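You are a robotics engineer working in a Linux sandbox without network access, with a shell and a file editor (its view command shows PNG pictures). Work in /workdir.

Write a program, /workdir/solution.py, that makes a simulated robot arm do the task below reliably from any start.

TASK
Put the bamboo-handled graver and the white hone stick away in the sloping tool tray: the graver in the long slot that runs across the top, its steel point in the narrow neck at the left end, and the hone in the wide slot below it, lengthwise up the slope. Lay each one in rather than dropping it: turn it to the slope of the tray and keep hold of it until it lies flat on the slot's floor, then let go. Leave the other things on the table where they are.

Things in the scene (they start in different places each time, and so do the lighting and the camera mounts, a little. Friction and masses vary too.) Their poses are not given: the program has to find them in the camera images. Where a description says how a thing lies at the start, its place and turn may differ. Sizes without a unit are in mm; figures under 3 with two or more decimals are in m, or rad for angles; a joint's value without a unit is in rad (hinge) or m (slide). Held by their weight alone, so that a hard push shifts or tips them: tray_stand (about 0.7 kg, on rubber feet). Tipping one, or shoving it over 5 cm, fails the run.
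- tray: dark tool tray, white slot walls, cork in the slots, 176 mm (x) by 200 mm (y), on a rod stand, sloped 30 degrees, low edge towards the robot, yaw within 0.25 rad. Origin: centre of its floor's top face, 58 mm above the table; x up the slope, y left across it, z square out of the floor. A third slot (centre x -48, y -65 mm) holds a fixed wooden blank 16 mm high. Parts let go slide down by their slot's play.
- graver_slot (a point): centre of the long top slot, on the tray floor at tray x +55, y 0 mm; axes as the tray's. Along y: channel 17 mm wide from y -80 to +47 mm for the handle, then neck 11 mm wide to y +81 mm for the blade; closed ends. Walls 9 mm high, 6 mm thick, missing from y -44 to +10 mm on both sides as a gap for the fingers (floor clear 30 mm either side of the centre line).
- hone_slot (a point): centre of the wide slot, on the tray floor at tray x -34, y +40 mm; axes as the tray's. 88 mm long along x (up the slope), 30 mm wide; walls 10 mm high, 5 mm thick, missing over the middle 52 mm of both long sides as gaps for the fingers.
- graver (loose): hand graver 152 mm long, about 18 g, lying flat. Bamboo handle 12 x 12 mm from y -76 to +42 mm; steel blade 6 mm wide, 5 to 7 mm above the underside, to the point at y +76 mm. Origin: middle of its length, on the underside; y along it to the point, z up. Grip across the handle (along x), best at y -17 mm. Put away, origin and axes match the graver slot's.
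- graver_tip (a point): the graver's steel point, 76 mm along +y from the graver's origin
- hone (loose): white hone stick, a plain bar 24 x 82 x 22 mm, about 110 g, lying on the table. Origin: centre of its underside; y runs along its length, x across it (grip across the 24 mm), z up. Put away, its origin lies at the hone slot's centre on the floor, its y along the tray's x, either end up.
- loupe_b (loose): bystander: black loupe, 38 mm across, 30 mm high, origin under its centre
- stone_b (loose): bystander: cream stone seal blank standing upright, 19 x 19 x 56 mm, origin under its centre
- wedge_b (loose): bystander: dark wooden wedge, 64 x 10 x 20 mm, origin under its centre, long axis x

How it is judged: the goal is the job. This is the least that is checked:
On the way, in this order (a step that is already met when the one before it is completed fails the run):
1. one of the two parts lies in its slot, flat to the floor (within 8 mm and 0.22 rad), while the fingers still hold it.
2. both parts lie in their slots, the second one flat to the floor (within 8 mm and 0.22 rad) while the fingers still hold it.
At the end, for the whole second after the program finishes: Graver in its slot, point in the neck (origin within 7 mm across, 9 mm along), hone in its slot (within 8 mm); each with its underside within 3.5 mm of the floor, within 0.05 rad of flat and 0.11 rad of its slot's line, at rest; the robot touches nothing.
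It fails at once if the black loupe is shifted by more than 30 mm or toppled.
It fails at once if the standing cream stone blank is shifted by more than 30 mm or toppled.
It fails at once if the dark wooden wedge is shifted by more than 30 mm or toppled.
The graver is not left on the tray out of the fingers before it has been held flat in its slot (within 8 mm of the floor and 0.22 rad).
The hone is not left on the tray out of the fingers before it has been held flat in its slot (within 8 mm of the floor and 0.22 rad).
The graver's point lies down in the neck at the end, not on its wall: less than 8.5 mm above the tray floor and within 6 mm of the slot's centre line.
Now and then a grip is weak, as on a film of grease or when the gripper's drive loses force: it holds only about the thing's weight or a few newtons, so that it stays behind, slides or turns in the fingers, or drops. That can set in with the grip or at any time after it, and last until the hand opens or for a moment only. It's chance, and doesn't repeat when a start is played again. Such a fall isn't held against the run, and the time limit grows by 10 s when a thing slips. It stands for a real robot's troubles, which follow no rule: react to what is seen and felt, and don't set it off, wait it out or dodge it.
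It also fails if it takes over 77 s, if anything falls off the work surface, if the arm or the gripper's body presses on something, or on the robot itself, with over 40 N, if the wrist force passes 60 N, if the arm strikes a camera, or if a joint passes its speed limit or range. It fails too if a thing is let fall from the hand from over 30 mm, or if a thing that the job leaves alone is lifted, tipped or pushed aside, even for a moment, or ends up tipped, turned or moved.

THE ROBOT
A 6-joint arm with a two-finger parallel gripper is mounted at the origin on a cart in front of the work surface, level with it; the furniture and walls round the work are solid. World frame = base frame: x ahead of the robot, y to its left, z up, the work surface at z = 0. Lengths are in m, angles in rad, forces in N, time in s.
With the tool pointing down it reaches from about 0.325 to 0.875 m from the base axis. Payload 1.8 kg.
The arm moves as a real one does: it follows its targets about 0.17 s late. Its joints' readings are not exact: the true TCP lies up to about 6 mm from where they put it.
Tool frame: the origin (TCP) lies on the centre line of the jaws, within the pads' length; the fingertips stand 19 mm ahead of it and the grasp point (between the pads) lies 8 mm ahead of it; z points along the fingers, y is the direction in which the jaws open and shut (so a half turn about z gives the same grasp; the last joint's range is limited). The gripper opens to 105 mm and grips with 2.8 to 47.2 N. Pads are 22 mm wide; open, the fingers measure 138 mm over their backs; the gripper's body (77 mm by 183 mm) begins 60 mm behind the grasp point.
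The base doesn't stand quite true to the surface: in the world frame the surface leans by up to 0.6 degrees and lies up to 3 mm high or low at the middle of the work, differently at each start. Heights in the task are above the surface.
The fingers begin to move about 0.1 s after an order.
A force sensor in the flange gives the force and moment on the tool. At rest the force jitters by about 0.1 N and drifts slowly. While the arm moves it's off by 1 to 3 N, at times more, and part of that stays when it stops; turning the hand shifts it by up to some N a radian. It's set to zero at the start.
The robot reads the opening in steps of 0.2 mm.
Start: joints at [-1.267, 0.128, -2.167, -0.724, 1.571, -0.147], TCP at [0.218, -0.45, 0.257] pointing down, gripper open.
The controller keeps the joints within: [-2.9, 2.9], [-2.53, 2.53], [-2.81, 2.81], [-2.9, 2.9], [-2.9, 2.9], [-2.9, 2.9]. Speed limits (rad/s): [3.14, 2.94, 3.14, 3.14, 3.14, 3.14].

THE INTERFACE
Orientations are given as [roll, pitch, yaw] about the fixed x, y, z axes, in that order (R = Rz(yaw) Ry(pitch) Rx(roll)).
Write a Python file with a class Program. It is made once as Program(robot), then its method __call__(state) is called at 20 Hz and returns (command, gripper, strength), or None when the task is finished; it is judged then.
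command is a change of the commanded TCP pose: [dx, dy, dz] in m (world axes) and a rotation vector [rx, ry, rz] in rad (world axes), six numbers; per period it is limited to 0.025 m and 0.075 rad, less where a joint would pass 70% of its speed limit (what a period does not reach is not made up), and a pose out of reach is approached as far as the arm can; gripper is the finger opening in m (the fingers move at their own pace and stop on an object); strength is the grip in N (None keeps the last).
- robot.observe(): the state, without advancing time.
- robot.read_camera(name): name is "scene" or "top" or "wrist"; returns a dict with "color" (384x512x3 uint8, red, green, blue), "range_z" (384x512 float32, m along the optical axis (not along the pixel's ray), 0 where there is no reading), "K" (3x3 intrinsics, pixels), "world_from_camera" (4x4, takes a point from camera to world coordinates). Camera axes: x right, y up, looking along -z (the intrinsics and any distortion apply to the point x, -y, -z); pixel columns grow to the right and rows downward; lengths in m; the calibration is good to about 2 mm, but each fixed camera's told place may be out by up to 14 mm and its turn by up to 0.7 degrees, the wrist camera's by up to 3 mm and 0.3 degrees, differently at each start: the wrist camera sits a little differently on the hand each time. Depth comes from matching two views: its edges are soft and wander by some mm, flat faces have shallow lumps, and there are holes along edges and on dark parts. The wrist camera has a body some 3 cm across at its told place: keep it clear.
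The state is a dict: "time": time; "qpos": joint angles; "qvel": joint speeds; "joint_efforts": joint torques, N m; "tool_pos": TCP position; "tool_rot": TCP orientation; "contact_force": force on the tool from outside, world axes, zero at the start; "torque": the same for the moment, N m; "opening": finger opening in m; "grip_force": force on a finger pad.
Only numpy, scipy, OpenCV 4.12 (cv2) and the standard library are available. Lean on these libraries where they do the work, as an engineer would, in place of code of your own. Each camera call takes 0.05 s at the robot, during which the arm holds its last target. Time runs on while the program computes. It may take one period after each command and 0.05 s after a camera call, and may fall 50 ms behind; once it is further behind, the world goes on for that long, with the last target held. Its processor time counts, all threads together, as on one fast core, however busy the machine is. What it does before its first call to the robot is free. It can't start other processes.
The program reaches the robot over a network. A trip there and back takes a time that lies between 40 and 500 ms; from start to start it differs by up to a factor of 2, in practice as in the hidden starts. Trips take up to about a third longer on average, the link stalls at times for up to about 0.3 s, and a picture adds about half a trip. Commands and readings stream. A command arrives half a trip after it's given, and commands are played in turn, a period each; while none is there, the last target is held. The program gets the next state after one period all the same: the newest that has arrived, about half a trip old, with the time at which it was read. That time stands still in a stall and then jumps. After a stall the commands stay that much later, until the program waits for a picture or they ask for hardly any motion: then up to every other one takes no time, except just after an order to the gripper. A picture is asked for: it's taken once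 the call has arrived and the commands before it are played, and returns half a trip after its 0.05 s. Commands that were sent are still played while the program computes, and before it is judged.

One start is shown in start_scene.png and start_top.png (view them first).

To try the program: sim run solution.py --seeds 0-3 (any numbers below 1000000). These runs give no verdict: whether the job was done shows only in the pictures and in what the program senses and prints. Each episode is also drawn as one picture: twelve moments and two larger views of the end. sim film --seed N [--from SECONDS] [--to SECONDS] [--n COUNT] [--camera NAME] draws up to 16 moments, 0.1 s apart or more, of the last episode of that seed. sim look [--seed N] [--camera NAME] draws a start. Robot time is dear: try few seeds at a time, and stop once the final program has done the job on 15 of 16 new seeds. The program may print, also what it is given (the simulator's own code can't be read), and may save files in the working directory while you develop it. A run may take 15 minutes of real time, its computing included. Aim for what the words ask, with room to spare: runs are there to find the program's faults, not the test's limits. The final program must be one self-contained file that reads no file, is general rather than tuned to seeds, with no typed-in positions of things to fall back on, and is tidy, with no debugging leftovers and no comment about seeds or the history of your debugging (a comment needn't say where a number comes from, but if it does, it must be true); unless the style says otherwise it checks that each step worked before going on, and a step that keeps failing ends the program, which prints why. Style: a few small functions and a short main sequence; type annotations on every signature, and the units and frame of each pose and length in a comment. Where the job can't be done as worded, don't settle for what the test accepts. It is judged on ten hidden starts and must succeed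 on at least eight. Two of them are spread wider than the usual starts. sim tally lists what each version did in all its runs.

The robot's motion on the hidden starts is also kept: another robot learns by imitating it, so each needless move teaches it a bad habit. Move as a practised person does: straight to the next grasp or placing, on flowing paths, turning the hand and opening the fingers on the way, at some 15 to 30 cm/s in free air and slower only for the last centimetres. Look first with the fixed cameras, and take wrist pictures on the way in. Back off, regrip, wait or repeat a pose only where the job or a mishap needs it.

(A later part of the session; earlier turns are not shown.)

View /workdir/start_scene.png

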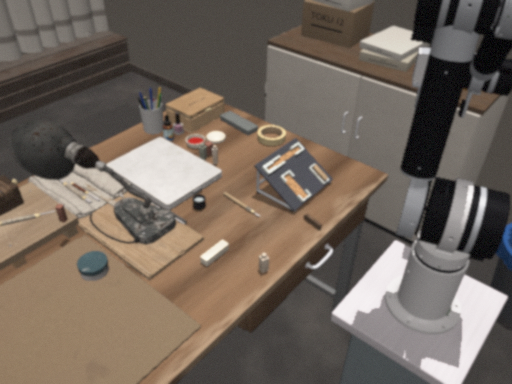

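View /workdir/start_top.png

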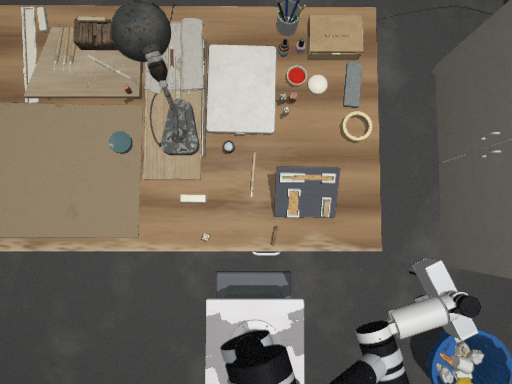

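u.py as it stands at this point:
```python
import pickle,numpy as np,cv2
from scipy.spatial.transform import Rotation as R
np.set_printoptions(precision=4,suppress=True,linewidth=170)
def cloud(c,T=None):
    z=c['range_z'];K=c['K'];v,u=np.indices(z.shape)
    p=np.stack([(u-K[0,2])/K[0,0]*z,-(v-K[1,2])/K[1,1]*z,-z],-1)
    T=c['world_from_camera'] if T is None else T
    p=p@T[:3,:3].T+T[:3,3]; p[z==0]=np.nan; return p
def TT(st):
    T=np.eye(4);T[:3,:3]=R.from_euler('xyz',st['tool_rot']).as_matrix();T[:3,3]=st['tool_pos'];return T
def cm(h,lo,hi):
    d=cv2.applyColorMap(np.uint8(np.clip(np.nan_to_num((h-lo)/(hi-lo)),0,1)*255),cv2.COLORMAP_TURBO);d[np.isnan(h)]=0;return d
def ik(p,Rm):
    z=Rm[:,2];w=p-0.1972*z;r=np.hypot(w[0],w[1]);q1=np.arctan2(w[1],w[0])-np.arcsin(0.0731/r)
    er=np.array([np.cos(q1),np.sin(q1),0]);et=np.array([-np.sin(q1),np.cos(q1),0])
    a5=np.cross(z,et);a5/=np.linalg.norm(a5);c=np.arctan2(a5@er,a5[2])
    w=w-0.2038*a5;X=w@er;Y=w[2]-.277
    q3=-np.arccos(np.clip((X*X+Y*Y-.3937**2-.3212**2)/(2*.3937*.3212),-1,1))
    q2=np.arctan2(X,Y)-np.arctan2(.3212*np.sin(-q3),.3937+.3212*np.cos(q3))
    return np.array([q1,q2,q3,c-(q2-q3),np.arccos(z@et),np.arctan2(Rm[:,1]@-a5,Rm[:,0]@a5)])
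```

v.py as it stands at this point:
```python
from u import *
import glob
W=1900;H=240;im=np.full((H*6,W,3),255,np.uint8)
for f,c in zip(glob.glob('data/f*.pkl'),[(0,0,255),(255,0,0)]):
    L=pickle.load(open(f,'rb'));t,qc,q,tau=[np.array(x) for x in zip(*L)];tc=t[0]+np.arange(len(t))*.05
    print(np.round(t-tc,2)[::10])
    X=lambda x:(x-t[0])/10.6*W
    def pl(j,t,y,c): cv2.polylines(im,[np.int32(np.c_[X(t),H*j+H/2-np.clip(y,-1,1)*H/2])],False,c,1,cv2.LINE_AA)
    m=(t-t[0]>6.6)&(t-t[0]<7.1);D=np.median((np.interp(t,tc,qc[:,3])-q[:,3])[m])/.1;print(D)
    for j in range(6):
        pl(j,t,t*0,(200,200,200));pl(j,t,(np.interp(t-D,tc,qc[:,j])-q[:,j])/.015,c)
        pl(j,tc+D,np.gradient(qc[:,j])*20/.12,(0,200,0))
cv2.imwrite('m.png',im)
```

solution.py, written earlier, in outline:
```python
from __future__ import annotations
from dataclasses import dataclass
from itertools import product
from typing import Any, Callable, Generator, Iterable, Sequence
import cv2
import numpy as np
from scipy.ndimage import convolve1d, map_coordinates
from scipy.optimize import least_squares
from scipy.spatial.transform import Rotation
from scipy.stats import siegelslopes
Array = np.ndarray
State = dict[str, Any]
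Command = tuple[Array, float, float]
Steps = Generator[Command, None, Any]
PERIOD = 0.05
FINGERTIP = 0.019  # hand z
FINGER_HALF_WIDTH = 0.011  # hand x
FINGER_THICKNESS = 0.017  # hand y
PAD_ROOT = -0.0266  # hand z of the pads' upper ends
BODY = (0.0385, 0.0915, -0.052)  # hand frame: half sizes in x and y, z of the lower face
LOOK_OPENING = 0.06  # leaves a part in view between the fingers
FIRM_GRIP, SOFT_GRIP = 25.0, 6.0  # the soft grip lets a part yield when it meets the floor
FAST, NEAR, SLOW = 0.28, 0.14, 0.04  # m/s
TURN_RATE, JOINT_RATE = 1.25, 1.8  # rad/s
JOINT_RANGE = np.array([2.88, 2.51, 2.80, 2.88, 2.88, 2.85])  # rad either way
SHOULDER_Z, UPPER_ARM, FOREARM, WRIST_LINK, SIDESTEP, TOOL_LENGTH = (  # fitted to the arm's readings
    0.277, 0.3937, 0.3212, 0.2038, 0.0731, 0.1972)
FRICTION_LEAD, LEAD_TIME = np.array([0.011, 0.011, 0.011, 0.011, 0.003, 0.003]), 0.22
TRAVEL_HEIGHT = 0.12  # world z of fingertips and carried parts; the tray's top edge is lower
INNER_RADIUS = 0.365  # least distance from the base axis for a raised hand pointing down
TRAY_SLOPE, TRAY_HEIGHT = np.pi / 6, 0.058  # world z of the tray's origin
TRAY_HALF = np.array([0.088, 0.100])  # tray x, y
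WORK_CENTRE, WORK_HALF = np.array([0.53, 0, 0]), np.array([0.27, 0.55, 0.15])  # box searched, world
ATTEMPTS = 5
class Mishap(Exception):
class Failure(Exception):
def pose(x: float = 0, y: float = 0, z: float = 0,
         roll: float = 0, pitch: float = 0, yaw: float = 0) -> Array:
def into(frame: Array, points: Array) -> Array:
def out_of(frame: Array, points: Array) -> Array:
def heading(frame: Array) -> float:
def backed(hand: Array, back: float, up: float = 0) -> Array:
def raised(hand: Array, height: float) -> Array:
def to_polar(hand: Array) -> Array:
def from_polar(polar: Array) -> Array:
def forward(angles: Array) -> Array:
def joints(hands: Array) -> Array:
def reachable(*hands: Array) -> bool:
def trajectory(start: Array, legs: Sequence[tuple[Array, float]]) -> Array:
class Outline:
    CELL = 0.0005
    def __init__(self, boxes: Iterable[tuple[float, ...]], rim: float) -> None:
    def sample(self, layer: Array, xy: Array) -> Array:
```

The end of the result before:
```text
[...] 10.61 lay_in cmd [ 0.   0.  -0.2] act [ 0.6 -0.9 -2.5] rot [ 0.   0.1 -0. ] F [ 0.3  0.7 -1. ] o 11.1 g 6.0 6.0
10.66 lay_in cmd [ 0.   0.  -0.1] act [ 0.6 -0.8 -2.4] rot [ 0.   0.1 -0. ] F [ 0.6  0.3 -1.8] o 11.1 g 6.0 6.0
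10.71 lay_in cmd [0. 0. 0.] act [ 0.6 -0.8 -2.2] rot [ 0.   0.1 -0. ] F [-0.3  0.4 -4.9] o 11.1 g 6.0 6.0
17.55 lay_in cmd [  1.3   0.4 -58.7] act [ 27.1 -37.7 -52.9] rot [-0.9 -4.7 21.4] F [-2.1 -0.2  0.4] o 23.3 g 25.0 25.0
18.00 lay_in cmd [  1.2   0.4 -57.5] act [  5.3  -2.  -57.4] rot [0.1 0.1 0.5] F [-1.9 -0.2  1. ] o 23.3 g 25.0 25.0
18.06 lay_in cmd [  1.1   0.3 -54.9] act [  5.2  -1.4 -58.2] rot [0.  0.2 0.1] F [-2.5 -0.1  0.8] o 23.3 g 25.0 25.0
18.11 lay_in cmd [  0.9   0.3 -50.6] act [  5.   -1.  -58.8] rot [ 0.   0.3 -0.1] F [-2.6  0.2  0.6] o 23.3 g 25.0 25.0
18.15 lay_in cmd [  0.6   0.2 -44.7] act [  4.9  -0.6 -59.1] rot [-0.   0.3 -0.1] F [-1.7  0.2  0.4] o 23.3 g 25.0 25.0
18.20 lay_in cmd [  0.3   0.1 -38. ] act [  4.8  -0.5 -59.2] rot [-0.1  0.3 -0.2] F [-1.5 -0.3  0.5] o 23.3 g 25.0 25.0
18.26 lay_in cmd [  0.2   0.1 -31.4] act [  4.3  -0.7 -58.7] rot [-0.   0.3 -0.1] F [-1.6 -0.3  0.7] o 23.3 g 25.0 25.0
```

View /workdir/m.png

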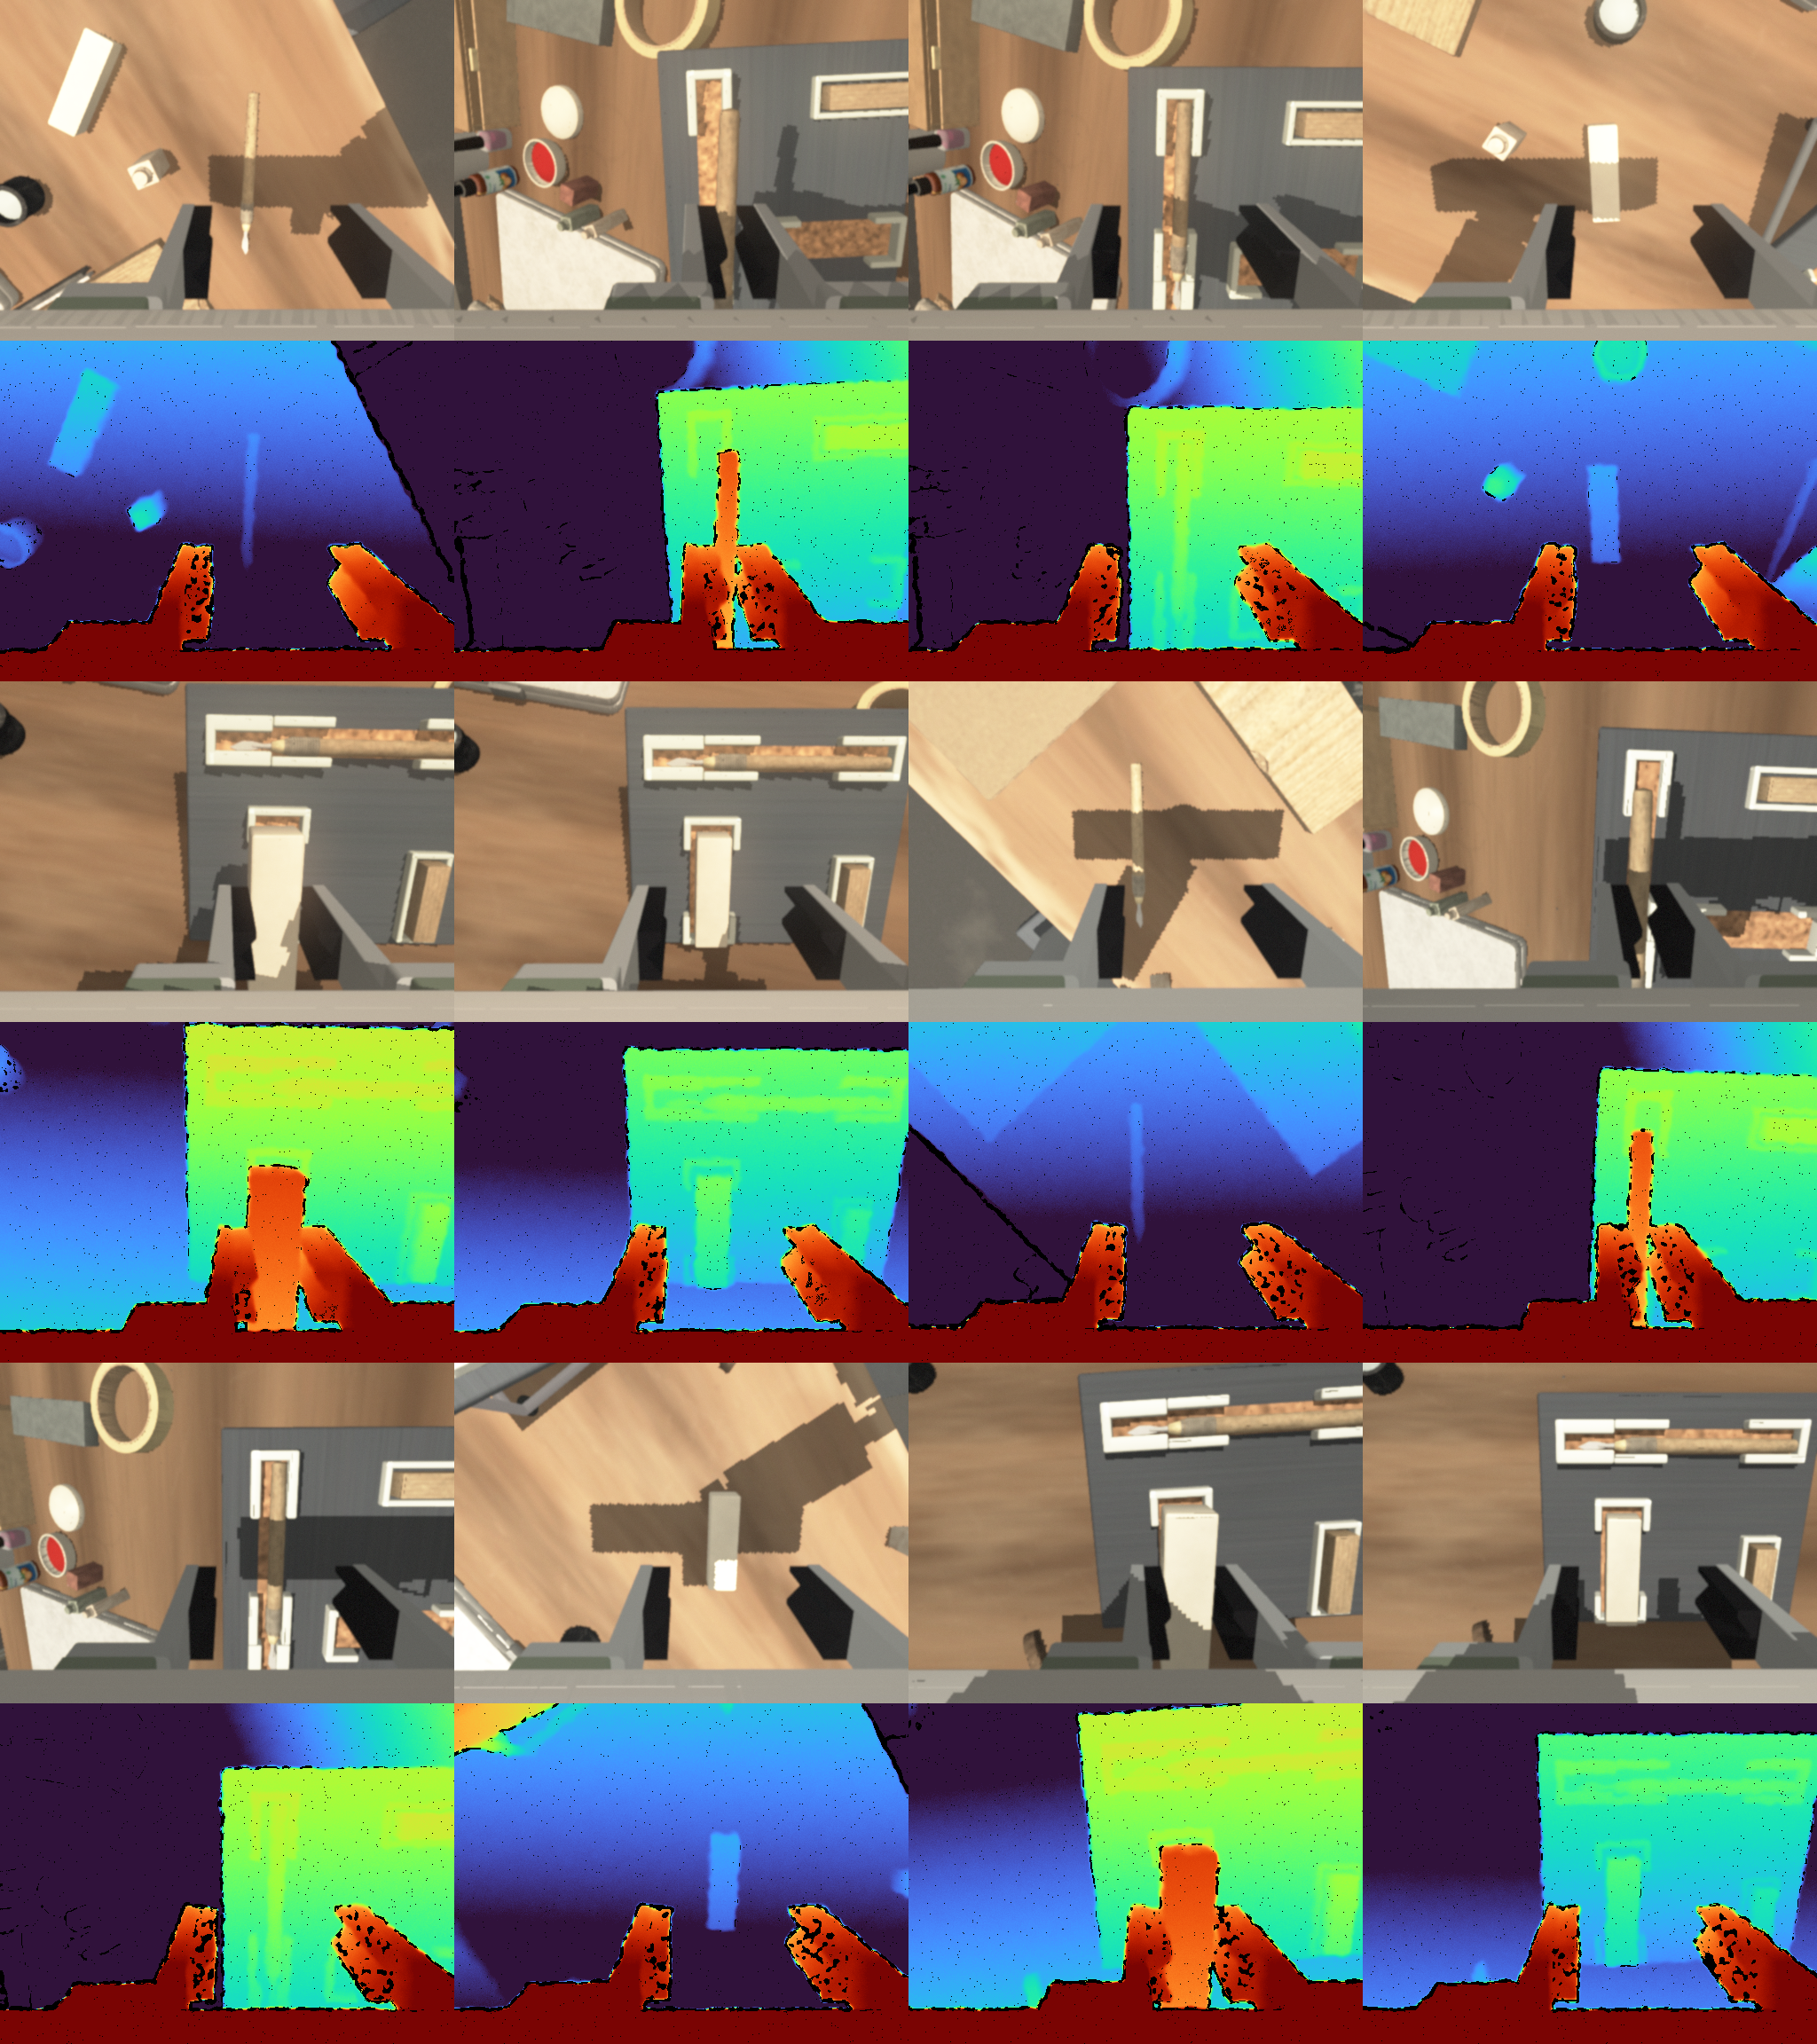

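```bash
cd /workdir; cat > ov.py <<'E'
from u import *
import sys,solution as S
def view(d,k):
    a=S.Arm.__new__(S.Arm);a.told_mount,a.mount=d['mount']
    class Rb:
        def read_camera(s,n): return d['pics'][k][1]
    a.robot=Rb();return a.look()
def rect(c,C,F,hx,hy,res):
    C=np.diag([1,-1,-1,1])@np.linalg.inv(C)@F
    H=c['K']@C[:3][:,[0,1,3]]@np.array([[res,0,-hx],[0,-res,hy],[0,0,1]])
    return cv2.warpPerspective(c['color'][...,::-1].copy(),H,(round(2*hx/res),round(2*hy/res)),flags=cv2.INTER_CUBIC|cv2.WARP_INVERSE_MAP)
if __name__=='__main__':
  rows=[];res=.0002
  for f in sys.argv[1:]:
    d=pickle.load(open(f,'rb'))
    for name,t,k,a,r in d['ev']:
        if name not in('find_part','find_held','fit_tray') or r is None: continue
        v=view(d,k);c=d['pics'][k][1];C=v.hand@d['mount'][1]
        if name!='fit_tray':
            part=S.GRAVER if a[0]=='graver' else S.HONE
            F=S.find_part(v,part,a[1],a[2]) if name=='find_part' else v.hand@S.find_held(v,part,a[1])
            F=F@S.pose(z=.006 if part is S.GRAVER else .022);L,W=(76,6) if part is S.GRAVER else (41,12);boxes=[(L,W)]
        else:
            F=S.fit_tray(v,a[0])@part.slot@S.pose(z=.009 if part is S.GRAVER else .01);boxes=[(80,8.5),(86,14.5)] if part is S.GRAVER else [(44,15),(49,20)]
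        im=rect(c,C,F,.095,.022,res)
        for L,W in boxes:
            for s in(-1,1):
                im[int(110+s*W*5),::6]=(0,0,255);im[::4,int(475+s*L*5)]=(0,0,255)
        cv2.putText(im,name,(400,15),0,.5,(0,255,0));rows.append(im)
  n=len(rows)//2
  cv2.imwrite('m.png',np.hstack([np.vstack(rows[:n]),np.vstack(rows[n:2*n])]))
E
python3 ov.py data/r2152015_1948.pkl data/r2152035_1946.pkl
cat > v.py <<'E'
from u import *
import solution as S
np.set_printoptions(precision=1)
d=pickle.load(open('data/r2152015_1948.pkl','rb'));L=d['log']
for l in L:
    if 3.7<l[0]['time']<5.1:
        # joint offset from the on-line pose at the same height
        E=[x for x in L if x[2]=='pick' and x[0]['time']<6][-1][1];z=S.into(E,l[0]['tool_pos'])[2]
        print('%.2f'%l[0]['time'],(l[0]['qpos']-S.joints((E@S.pose(z=z))[None])[0])*1000,l[0]['qvel']*1000,l[0]['joint_efforts'][:4],S.joints(l[1][None])[0][2].round(4))
E
python3 v.py
```

View /workdir/m.png

```text
3.75 [ 36.1   3.5  -9.  -22.2  -9.6  23. ] [ 34.7  20.7 -16.1 -29.1   1.6  86. ] [ 9.5 -2.4 -0.5 -6. ] -2.4536
3.80 [ 37.5   2.6  -9.4 -20.7  -9.6  26.1] [ 16.   24.2 -16.1 -21.5   2.9  42.2] [10.5 -2.5 -0.5 -6.1] -2.4563
3.85 [ 38.2   1.7  -9.5 -18.9  -9.6  27.9] [  9.2  24.9 -14.4 -13.4  -0.   27.7] [10.7 -2.3 -0.5 -6.1] -2.4602
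3.90 [ 38.4   1.   -9.7 -17.6 -10.4  28.7] [  0.6  28.5  -8.7 -31.8  -2.7   7. ] [ 8.2  0.6 -0.6 -6.3] -2.464
3.94 [ 38.4   1.   -9.8 -17.7 -10.4  28.8] [ -1.   48.1 -10.1 -69.7   0.1  -0.9] [-1.2  5.  -0.8 -6.3] -2.4663
3.99 [ 38.4   1.2 -10.  -18.4 -10.4  28.8] [   0.6   88.4  -16.5 -118.3   -1.1   -3.6] [-8.4 11.4 -1.1 -6.4] -2.4667
4.03 [ 38.4   2.1 -10.1 -20.5 -10.4  28.8] [  -0.8  158.7  -31.1 -229.4   -1.2    0.2] [-13.4  25.2  -1.6  -6.9] -2.4654
4.08 [ 37.8   4.6 -10.2 -26.  -10.4  28.7] [ -28.   309.1  -43.  -419.9    1.3   -2.7] [-14.6  41.7  -1.9  -7. ] -2.4632
4.15 [ 34.6   8.8  -9.1 -32.9 -10.4  25.8] [ -59.6  580.8  -55.8 -678.6   -1.2  -59.6] [-14.7  52.6  -2.1  -7.2] -2.4605
4.20 [ 30.8  10.8  -7.  -33.8 -10.4  22.3] [ -83.7  774.6  -51.8 -825.4   -1.7  -73.9] [-14.4  47.8  -2.1  -7. ] -2.4578
4.24 [ 26.8  10.9  -4.3 -30.1 -10.   18.9] [ -98.2  896.9  -28.8 -876.6   36.5  -76.6] [-13.5  35.4  -0.7  -7.1] -2.4548
4.30 [ 20.8   9.3   0.4 -20.3  -8.3  14.3] [ -96.9  974.2   -3.2 -889.9   19.8  -71.4] [-11.9  13.1   2.6  -6.8] -2.4518
4.34 [ 16.8   6.2   2.6 -11.   -7.5  11.2] [ -82.7  955.4   -3.3 -835.7   20.3  -62.7] [-10.8  -1.6   4.8  -6.8] -2.449
4.40 [12.1  0.4  3.1  2.2 -6.5  7.8] [ -62.7  860.2    1.3 -748.2   11.5  -46.5] [ -9.9 -14.6   7.   -6.7] -2.4468
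4.44 [ 9.8 -3.3  2.   9.1 -6.   6.1] [ -41.6  773.6    3.4 -673.6    7.3  -31.9] [ -9.7 -18.2   8.5  -6.8] -2.4451
4.49 [ 8.  -6.6 -0.3 14.3 -5.6  4.7] [ -19.4  666.3    1.1 -603.1    7.5  -19.4] [ -9.8 -18.4  10.6  -6.6] -2.444
4.55 [ 7.2 -9.1 -3.6 17.  -5.4  3.9] [   1.7  565.6    9.3 -506.3    4.1   -6. ] [-10.1 -17.6  12.2  -6.6] -2.4432
4.60 [  7.1 -10.   -5.2  17.5  -5.2   3.6] [  -1.5  480.3   39.  -423.9    0.3   -5. ] [ -8.8 -18.6  10.8  -6.5] -2.4427
4.65 [  7.  -10.1  -6.2  17.3  -5.2   3.4] [   0.4  396.3   39.2 -343.1   -2.8   -0. ] [ -7.7 -20.4  10.   -6.3] -2.4425
4.70 [  6.9 -10.5  -7.2  17.4  -5.1   3.4] [   1.8  308.5   29.5 -266.4    0.6    0.7] [ -7.3 -21.3   9.6  -6.4] -2.4425
4.75 [  6.8 -10.4  -7.7  17.   -4.6   3.3] [  -0.   223.8   41.3 -198.8   13.7   -2.3] [ -9.6 -22.4  10.5  -6.2] -2.4425
4.79 [ 6.8 -9.5 -7.  15.5 -4.   2.3] [   2.9  166.2   51.2 -155.7   13.1   -6.5] [-11.8 -21.3  10.   -6.3] -2.4425
4.84 [ 6.8 -7.5 -5.3 12.6 -3.5  1.8] [  -1.2  103.2   46.8 -107.1   11.4   -9.8] [-14.5 -18.7   9.3  -6.1] -2.4425
4.88 [ 6.4 -6.2 -4.1 10.5 -3.2  1.5] [-19.4  68.1  40.7 -86.    6.5  -6.1] [-13.2 -16.7   9.3  -6. ] -2.4425
4.95 [ 4.7 -3.5 -1.8  6.4 -2.7  1. ] [-23.4  24.   27.  -43.1   4.2  -3.7] [-11.6 -12.2   9.1  -6.1] -2.4425
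5.00 [ 3.5 -2.2 -0.8  4.3 -2.5  0.7] [-22.9   7.   17.1 -21.9   5.1  -5.1] [-11.4  -9.9   9.1  -6.1] -2.4425
5.05 [ 2.4 -1.3 -0.   2.9 -2.3  0.5] [-20.    4.5  10.4 -13.3   3.4  -4. ] [-11.3  -8.2   9.2  -6. ] -2.4425
```

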